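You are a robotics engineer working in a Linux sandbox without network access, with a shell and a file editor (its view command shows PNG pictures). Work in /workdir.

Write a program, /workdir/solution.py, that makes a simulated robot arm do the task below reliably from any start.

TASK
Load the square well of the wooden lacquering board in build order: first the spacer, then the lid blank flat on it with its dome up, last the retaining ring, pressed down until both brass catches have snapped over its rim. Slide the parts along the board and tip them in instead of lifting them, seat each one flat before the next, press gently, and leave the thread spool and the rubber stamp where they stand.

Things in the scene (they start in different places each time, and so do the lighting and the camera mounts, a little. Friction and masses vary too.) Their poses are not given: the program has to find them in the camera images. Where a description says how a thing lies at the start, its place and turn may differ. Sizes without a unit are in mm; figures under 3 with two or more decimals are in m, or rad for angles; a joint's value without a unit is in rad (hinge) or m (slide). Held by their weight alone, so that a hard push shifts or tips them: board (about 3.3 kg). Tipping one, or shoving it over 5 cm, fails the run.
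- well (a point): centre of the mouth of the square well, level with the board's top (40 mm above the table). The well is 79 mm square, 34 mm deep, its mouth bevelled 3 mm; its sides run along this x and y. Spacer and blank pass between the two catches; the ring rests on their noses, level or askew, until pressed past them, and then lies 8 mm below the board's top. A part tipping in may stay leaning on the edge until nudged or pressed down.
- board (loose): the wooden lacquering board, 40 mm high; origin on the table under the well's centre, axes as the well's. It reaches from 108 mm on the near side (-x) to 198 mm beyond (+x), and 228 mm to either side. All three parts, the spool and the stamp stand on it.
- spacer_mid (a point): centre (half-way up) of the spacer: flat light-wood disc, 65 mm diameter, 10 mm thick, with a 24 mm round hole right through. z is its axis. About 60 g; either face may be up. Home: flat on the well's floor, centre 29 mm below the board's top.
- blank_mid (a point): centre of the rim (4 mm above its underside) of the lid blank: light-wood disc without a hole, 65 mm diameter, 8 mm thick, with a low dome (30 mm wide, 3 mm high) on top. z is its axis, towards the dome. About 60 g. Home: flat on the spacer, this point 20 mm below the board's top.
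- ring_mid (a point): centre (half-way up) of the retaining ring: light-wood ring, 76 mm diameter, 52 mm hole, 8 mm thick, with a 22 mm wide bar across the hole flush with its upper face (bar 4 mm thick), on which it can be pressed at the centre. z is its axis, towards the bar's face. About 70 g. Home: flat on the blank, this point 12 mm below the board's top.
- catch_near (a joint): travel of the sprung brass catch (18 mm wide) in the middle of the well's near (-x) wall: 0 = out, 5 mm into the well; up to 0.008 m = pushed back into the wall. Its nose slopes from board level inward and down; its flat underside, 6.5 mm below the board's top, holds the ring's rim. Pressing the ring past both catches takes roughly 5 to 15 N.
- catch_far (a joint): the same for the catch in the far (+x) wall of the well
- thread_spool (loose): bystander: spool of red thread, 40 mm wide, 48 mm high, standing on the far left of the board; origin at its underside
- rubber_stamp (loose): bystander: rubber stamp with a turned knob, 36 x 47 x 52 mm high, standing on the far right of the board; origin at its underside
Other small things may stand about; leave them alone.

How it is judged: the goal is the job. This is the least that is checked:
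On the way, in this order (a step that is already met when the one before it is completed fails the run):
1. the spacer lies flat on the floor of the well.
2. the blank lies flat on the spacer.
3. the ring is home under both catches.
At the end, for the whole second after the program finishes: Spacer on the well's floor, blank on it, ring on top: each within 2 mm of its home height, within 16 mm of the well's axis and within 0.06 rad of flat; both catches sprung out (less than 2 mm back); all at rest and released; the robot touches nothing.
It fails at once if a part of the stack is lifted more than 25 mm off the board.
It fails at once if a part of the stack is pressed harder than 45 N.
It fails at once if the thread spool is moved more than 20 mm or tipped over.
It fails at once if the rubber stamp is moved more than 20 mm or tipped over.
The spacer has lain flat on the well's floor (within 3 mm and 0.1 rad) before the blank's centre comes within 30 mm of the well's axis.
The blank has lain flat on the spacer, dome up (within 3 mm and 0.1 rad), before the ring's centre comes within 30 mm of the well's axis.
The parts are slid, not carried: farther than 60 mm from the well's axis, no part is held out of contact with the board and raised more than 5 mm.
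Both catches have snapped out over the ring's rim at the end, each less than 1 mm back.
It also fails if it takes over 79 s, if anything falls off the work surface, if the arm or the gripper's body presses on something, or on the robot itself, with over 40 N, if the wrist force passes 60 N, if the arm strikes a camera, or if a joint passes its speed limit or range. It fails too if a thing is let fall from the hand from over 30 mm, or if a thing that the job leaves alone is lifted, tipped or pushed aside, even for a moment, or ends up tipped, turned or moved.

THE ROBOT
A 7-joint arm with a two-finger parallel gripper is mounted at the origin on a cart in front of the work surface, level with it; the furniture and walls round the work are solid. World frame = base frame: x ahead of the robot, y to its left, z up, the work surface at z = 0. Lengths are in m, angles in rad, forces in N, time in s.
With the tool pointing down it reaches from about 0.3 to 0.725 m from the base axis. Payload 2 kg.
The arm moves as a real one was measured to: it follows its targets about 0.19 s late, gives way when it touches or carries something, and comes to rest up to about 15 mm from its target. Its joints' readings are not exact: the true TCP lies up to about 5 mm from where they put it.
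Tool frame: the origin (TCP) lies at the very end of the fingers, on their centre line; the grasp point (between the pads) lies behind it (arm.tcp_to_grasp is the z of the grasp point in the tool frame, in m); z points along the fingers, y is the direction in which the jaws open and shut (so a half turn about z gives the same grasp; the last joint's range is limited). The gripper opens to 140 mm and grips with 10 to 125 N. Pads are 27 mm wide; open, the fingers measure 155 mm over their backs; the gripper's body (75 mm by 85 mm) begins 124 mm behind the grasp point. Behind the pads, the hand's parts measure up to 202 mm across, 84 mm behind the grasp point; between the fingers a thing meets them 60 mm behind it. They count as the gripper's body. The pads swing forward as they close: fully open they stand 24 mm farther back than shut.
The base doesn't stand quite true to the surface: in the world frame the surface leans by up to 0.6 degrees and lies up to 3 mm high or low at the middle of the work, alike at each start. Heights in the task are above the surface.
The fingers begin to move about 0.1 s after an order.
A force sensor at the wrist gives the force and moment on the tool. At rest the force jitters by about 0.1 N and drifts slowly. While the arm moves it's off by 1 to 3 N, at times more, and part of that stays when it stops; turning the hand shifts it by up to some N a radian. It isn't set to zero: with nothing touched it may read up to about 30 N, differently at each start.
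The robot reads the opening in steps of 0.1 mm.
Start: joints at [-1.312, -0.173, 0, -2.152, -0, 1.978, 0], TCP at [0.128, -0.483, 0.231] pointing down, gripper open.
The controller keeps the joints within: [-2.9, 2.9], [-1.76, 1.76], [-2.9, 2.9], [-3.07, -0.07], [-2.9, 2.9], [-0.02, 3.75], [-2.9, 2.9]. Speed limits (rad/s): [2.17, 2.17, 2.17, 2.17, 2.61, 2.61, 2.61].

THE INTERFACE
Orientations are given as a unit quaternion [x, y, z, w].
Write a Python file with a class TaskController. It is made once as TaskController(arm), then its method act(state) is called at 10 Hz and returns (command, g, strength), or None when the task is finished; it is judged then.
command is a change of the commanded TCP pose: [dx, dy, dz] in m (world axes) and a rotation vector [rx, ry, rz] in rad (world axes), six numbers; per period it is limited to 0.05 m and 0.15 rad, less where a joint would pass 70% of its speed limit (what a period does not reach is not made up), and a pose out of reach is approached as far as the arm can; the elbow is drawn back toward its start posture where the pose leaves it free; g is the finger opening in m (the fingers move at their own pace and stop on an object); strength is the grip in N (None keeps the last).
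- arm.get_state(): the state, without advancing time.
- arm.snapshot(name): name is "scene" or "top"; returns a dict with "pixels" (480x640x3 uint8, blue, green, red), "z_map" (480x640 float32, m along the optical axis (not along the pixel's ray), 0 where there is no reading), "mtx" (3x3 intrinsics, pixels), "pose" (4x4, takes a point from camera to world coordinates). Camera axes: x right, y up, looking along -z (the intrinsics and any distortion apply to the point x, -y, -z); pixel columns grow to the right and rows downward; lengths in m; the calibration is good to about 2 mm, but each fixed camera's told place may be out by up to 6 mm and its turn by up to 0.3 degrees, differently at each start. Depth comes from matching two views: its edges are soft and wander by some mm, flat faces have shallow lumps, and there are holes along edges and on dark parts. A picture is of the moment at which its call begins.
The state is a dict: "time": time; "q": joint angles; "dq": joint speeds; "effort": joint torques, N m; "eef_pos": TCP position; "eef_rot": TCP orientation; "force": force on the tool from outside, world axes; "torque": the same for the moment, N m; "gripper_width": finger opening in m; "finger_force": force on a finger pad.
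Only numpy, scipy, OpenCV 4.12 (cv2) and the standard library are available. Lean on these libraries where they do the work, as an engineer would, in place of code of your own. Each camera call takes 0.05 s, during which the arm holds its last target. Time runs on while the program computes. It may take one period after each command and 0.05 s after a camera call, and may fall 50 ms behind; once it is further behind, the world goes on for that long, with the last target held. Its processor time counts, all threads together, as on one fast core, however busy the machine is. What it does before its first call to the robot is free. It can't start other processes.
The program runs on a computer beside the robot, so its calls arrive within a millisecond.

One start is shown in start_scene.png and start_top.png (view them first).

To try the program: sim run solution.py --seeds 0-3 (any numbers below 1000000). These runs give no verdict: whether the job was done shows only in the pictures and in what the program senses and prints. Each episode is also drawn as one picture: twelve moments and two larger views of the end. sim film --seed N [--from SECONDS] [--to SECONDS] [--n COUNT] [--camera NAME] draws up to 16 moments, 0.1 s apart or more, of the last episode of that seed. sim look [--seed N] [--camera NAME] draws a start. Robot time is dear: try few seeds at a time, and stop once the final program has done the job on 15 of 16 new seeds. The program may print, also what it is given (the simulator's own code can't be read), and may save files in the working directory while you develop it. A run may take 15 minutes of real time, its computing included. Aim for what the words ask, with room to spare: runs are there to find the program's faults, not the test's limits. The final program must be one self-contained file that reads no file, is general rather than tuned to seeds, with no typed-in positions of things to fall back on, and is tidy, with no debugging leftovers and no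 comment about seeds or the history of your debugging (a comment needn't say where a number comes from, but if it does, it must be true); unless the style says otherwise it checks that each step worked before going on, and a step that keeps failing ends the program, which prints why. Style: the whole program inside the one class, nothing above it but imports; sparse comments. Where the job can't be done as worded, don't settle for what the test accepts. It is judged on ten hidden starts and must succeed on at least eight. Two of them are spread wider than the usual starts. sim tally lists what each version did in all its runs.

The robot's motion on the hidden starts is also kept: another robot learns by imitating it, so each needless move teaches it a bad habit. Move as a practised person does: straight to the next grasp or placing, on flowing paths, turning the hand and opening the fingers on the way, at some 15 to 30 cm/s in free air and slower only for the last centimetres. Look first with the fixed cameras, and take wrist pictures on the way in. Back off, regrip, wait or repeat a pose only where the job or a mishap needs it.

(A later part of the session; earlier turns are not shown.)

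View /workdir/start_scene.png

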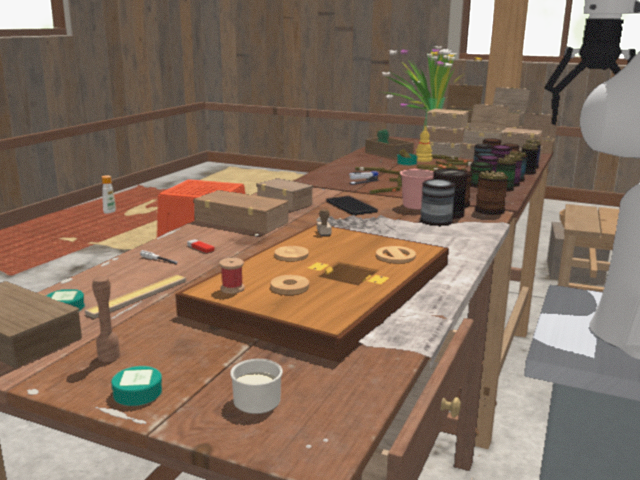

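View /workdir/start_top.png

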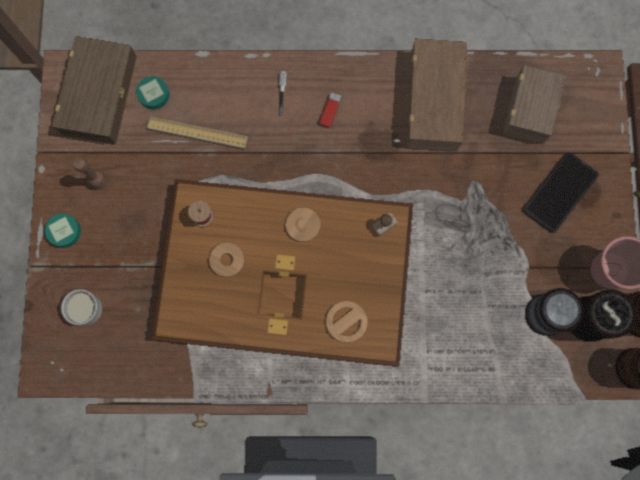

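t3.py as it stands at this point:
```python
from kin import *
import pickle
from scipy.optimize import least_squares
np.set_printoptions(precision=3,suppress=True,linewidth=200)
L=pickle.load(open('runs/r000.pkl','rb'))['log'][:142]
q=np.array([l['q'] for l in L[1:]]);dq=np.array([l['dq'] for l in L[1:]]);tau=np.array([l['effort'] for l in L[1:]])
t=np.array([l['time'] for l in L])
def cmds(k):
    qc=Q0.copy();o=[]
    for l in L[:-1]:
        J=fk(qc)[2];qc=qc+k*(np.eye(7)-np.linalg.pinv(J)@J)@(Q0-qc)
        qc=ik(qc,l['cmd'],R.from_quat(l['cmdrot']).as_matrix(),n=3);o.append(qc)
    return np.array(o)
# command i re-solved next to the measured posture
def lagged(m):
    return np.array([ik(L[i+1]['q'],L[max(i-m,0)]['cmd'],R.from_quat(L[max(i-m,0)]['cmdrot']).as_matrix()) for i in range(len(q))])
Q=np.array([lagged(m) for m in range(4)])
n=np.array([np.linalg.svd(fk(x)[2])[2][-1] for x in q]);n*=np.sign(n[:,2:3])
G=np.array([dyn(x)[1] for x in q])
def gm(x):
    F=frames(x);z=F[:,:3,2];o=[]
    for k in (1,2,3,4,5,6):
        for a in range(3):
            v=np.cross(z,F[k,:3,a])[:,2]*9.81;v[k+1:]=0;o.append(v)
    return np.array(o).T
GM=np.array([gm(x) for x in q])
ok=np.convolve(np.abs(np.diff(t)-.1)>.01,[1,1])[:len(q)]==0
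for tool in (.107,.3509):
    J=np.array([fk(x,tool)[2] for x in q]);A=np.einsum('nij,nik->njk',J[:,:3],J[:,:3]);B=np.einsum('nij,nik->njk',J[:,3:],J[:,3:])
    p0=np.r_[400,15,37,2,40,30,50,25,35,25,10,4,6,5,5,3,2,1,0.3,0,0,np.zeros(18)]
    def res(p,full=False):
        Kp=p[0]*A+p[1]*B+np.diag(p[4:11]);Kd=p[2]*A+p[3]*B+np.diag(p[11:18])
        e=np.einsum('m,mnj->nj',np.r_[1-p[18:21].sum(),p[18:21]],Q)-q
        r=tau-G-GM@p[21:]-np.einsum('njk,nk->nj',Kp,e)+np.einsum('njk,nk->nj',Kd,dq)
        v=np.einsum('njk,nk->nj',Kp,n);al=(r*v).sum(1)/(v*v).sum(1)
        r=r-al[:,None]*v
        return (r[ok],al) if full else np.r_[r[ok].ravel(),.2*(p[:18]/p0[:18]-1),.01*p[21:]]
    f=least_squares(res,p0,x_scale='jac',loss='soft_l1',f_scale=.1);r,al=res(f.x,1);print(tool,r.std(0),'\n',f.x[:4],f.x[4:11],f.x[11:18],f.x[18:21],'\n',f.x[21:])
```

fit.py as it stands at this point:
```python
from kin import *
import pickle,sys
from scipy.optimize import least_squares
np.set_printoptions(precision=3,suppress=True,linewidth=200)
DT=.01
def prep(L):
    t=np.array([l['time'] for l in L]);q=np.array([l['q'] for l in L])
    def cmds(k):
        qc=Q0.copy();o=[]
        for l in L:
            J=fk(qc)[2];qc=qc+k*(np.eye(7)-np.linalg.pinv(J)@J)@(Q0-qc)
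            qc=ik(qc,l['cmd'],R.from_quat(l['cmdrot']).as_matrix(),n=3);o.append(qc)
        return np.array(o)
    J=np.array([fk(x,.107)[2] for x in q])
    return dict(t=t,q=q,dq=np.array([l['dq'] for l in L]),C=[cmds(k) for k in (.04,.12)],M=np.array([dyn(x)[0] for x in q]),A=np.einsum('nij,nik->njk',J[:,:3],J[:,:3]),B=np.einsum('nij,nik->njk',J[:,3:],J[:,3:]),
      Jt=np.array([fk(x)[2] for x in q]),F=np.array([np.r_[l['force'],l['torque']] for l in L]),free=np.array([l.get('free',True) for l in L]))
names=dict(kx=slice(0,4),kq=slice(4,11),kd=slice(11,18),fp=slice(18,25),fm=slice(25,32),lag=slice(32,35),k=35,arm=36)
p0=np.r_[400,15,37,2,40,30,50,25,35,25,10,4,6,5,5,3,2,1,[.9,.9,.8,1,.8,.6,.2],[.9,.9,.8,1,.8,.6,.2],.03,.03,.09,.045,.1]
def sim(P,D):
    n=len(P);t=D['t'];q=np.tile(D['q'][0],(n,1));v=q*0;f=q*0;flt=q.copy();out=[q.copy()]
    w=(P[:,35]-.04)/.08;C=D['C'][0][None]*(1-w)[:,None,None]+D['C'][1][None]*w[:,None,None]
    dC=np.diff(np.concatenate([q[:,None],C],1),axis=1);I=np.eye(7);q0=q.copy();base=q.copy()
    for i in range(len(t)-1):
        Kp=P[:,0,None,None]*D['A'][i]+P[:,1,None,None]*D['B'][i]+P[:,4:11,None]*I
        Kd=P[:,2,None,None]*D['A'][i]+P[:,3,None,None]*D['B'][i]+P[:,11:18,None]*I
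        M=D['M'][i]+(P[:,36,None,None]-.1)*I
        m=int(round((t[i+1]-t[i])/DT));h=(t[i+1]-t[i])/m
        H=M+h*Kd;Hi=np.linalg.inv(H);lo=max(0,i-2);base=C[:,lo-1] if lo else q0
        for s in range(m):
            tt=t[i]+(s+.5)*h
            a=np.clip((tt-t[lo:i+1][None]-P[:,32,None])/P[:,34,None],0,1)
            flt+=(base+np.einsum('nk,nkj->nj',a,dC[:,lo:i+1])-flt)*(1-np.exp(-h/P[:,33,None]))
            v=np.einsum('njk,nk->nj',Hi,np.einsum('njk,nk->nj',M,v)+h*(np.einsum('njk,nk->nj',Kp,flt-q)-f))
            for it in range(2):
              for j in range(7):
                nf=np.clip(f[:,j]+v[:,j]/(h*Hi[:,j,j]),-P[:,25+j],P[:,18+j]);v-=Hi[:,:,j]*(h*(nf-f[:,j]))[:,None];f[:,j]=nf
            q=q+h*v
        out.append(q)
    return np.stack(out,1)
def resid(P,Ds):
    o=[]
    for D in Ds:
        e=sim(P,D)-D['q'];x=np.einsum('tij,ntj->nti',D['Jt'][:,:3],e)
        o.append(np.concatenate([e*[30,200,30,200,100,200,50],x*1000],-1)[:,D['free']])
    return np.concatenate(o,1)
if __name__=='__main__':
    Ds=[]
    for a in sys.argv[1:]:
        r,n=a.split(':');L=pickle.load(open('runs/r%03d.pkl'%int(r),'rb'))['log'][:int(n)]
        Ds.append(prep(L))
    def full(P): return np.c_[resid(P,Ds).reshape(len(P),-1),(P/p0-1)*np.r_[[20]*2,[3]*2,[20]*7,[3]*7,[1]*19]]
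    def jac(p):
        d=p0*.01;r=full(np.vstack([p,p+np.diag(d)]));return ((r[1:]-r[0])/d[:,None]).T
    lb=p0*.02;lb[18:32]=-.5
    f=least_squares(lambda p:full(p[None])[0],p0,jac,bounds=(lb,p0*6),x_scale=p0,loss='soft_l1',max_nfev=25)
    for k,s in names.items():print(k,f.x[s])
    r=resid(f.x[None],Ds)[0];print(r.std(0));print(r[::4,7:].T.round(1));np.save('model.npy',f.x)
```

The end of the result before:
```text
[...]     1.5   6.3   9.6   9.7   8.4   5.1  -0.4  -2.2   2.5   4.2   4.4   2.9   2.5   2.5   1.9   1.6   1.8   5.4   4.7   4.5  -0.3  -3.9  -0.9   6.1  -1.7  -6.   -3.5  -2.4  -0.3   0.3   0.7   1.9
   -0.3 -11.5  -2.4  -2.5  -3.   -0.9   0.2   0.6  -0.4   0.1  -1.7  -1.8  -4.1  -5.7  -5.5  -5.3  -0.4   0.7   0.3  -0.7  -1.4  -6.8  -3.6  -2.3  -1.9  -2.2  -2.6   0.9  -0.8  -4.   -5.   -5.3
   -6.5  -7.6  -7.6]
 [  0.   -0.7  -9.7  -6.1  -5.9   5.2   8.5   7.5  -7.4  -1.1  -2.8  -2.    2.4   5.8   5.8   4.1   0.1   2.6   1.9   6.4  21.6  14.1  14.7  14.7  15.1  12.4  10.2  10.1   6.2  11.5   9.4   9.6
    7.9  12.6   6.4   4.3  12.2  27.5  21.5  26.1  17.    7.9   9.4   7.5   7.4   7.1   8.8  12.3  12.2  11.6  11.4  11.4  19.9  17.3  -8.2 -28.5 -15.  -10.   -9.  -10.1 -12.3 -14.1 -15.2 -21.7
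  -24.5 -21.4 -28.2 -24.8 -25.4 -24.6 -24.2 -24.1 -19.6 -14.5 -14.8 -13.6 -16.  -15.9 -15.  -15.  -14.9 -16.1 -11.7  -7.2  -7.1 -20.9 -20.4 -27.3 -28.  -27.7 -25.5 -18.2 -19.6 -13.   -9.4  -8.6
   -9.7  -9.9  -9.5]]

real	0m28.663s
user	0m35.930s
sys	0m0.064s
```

```bash
cd /workdir; sed -i "s/r000.pkl','rb'))\['log'\]\[:142\]/r001.pkl','rb'))['log']/; s/for tool in (.107,.3509)/for tool in (.107,)/" t3.py; cat >> t3.py <<'E'
p=f.x
e=np.einsum('m,mnj->nj',np.r_[1-p[18:21].sum(),p[18:21]],Q)+al[:,None]*n
print('null', np.c_[e[:,2],q[:,2],((e-Q0)*n).sum(1)][::5].T)
M=np.array([dyn(x)[0] for x in q]);acc=np.gradient(ndq:=dq,axis=0)/.1
fr=tau-G-GM@p[21:]-np.einsum('nij,nj->ni',M,acc)
for j in range(7):
    print(j,[ '%.2f(%.2f,%d)'%(fr[m,j].mean(),fr[m,j].std(),m.sum()) for a,b in ((-9,-.2),(-.2,-.07),(-.07,-.02),(.02,.07),(.07,.2),(.2,9)) for m in [(dq[:,j]>a)&(dq[:,j]<b)]])
E
python3 t3.py 2>&1 | grep -v -i warn
```

```text
  print(j,[ '%.2f(%.2f,%d)'%(fr[m,j].mean(),fr[m,j].std(),m.sum()) for a,b in ((-9,-.2),(-.2,-.07),(-.07,-.02),(.02,.07),(.07,.2),(.2,9)) for m in [(dq[:,j]>a)&(dq[:,j]<b)]])
  ret = ret.dtype.type(ret / rcount)
  ret = _var(a, axis=axis, dtype=dtype, out=out, ddof=ddof,
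  arrmean = um.true_divide(arrmean, div, out=arrmean,
  ret = ret.dtype.type(ret / rcount)
0.107 [0.101 0.086 0.3   0.056 0.061 0.035 0.048] 
 [383.493  17.4    32.029   2.317] [63.831 30.279 19.289 25.584 28.652 24.641  8.883] [11.688  7.414  0.791  5.375  1.744  1.747  1.018] [ 0.682 -0.081  0.053] 
 [ 0.17   0.054 -0.    -0.178  0.038 -0.053  0.771 -0.059 -0.038 -0.723 -0.    -0.059 -0.022 -0.066  0.    -0.013  0.003  0.066]
null [[ 0.008  0.047  0.148  0.27   0.353  0.345  0.236  0.162  0.138  0.117  0.098  0.087  0.093  0.107  0.103  0.078  0.075  0.087  0.088  0.073  0.059  0.046  0.038  0.03   0.025  0.027  0.061  0.075
   0.057  0.058  0.038  0.018 -0.005 -0.029 -0.031 -0.026 -0.022 -0.02  -0.018 -0.009 -0.013  0.     0.027  0.072  0.091  0.077  0.06   0.039  0.024  0.014  0.01   0.    -0.006 -0.     0.031  0.053
   0.056  0.032  0.008 -0.005 -0.005 -0.006 -0.006 -0.004  0.014  0.031  0.03   0.013 -0.037 -0.107 -0.139 -0.124 -0.095 -0.057 -0.03  -0.022 -0.018 -0.015 -0.015]
 [ 0.001  0.036  0.139  0.267  0.362  0.377  0.286  0.189  0.16   0.138  0.119  0.103  0.102  0.108  0.111  0.111  0.111  0.111  0.111  0.097  0.079  0.065  0.055  0.048  0.042  0.038  0.052  0.075
   0.068  0.047  0.033  0.029  0.018 -0.008 -0.017 -0.017 -0.017 -0.017 -0.017 -0.017 -0.017 -0.013  0.031  0.077  0.103  0.103  0.087  0.055  0.038  0.03   0.03   0.029  0.009  0.012  0.052  0.075
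   0.072  0.056  0.016  0.003  0.003  0.003  0.003  0.003  0.018  0.039  0.042  0.038 -0.025 -0.104 -0.144 -0.136 -0.107 -0.067 -0.036 -0.028 -0.025 -0.023 -0.021]
 [ 0.008 -0.007 -0.046 -0.111 -0.185 -0.234 -0.317 -0.396 -0.436 -0.467 -0.492 -0.514 -0.544 -0.577 -0.602 -0.655 -0.7   -0.77  -0.823 -0.845 -0.854 -0.814 -0.784 -0.774 -0.778 -0.785 -0.757 -0.724
  -0.745 -0.756 -0.792 -0.807 -0.809 -0.796 -0.774 -0.766 -0.755 -0.742 -0.739 -0.724 -0.728 -0.718 -0.768 -0.809 -0.769 -0.756 -0.779 -0.8   -0.809 -0.815 -0.806 -0.817 -0.862 -0.882 -0.9   -0.902
  -0.899 -0.917 -0.903 -0.886 -0.882 -0.861 -0.85  -0.849 -0.831 -0.768 -0.741 -0.752 -0.775 -0.818 -0.807 -0.784 -0.756 -0.706 -0.646 -0.622 -0.615 -0.6   -0.589]]
0 ['-0.58(0.12,17)', '-0.51(0.17,15)', '-0.38(0.15,28)', '0.99(0.29,57)', '0.96(0.28,50)', '1.02(0.29,37)']
1 ['-1.51(0.12,18)', '-1.51(0.11,59)', '-1.57(0.13,30)', '0.59(0.19,64)', '0.56(0.18,39)', '0.56(0.21,32)']
2 ['-0.91(0.04,5)', '-0.78(0.18,25)', '-0.62(0.21,88)', '0.69(0.22,38)', '0.69(0.36,35)', '0.21(0.10,10)']
3 ['-1.14(0.07,23)', '-1.12(0.06,66)', '-1.10(0.06,41)', '0.53(0.10,33)', '0.54(0.08,43)', '0.43(0.14,40)']
4 ['nan(nan,0)', 'nan(nan,0)', '-0.67(0.03,25)', '0.94(0.05,16)', '0.98(0.02,7)', 'nan(nan,0)']
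5 ['-1.07(0.03,12)', '-1.03(0.06,11)', '-1.02(0.04,38)', '0.64(0.03,36)', '0.61(0.05,45)', 'nan(nan,0)']
6 ['-0.37(0.05,46)', '-0.36(0.03,56)', '-0.34(0.03,25)', '0.35(0.03,17)', '0.35(0.03,30)', '0.37(0.07,55)']
```

```bash
cd /workdir; python3 - <<'E'
s=open('fit.py').read()
s=s.replace("@(Q0-qc)","@((Q0-qc)*[0,1,1,1,1,1,0])").replace("for k in (.04,.12)","for k in (.08,.12)").replace("(P[:,35]-.04)/.08","(P[:,35]-.08)/.04")
s=s.replace("[.9,.9,.8,1,.8,.6,.2],[.9,.9,.8,1,.8,.6,.2],.03,.03,.09,.045,.1]","[.98,.57,.69,.53,.95,.63,.35],[.5,1.52,.7,1.12,.67,1.03,.36],.03,.03,.09,.1,.1]")
s=s.replace("[20]*2,[3]*2,[20]*7,[3]*7,[1]*19","[200]*2,[10]*2,[200]*7,[10]*7,[3]*19")
s=s.replace("    lb=p0","    print(resid(p0[None],Ds)[0].std(0))\n    lb=p0")
open('fit.py','w').write(s)
E
time python3 fit.py 1:999
```

```text
[0.523 1.237 0.511 1.232 0.61  0.248 0.511 1.883 2.023 0.798]
kx [400.789  14.984  34.823   2.08 ]
kq [39.992 29.998 50.01  24.927 35.007 25.028 10.   ]
kd [5.823 7.202 5.096 5.265 3.026 1.865 1.076]
fp [0.743 0.543 0.524 0.58  1.036 0.597 0.396]
fm [0.691 1.55  0.942 1.123 0.792 0.978 0.315]
lag [0.03  0.038 0.119]
k 0.0712505144437985
arm 0.017148216150561803
[0.085 0.42  0.087 0.326 0.117 0.127 0.071 0.478 0.385 0.39 ]
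[[ 0.  -1.3 -0.6 -0.2  0.2  0.1 -0.   0.1 -0.1  0.5  0.6  0.3 -0.2 -0.2 -0.1  0.2  0.3  0.4  0.7 -0.  -0.7 -0.9 -0.9 -1.  -0.9 -0.5 -0.6 -0.3 -0.  -0.6 -0.2 -0.4 -0.3 -0.6 -0.2 -0.  -0.5 -0.9 -0.6
  -0.6  0.  -0.   0.1  0.3  0.3  0.3 -0.5 -0.6 -0.6 -0.5 -0.4 -0.5 -0.6 -0.4 -0.3 -0.  -0.2 -0.2 -0.1  0.1  0.1  0.1 -0.  -0.2 -0.4 -1.  -0.1 -0.7 -0.9 -0.5 -0.2 -0.2  0.1  0.5  0.3  0.3  0.2  0.5
   0.5  0.6  0.6  0.6  0.5  0.4  0.4 -0.2 -0.4 -0.1  0.  -0.   0.   0.6  0.7  0.7  0.5  0.5  0.5  0.7  0.8]
 [ 0.  -0.5 -0.9 -0.5 -0.2 -0.2 -0.3 -0.1 -0.8 -0.6 -0.4 -0.3 -0.2 -0.2 -0.1  0.1  0.1  0.   0.4  0.3  0.1  0.  -0.3 -0.2 -0.1 -0.   0.1  0.2  0.1  0.1  0.1  0.1  0.3  0.1 -0.4 -0.4 -0.4 -0.1  0.
   0.3  0.2 -0.1 -0.2 -0.1 -0.1 -0.1  0.1  0.1  0.1  0.2  0.2  0.1  0.1  0.5  0.5  0.1  0.  -0.1 -0.4 -0.8 -0.8 -0.8 -0.7 -0.5 -0.3 -0.3 -0.3 -0.1  0.7  0.5  0.6  0.7  0.4  0.5  0.6  0.6  0.6  0.7
   0.7  0.7  0.2  0.5  0.3  0.3  0.4  0.4  0.4 -0.1 -0.2 -0.5 -0.3 -0.3 -0.1  0.  -0.1 -0.2 -0.2 -0.2 -0.2]
 [ 0.   0.1 -0.6 -0.5 -0.5  0.4 -0.1  0.  -0.2 -0.4 -0.5 -0.4  0.4  0.3  0.3 -0.1 -0.3 -0.2 -0.3 -0.4  0.3  0.   0.   0.1  0.1  0.3 -0.1 -0.1 -0.1 -0.1 -0.1 -0.2  0.  -0.  -0.1 -0.1  0.6  0.3  0.3
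   0.4  0.2 -0.1 -0.1 -0.2 -0.2 -0.3  0.4  0.6  0.6  0.7  0.7  0.7  0.4 -0.4 -1.1 -1.  -0.6 -0.4 -0.5 -0.6 -0.6 -0.6 -0.2  0.2  0.2  0.2  0.2  0.3  0.4  0.7  0.8  0.6 -0.1 -0.  -0.  -0.1 -0.2 -0.1
  -0.1 -0.1 -0.2 -0.4 -0.5 -0.4 -0.4  0.3  0.6  0.6  0.3  0.3  0.3  0.  -0.3 -0.3 -0.3 -0.3 -0.4 -0.4 -0.5]]

real	0m32.275s
user	0m39.792s
sys	0m0.076s
```

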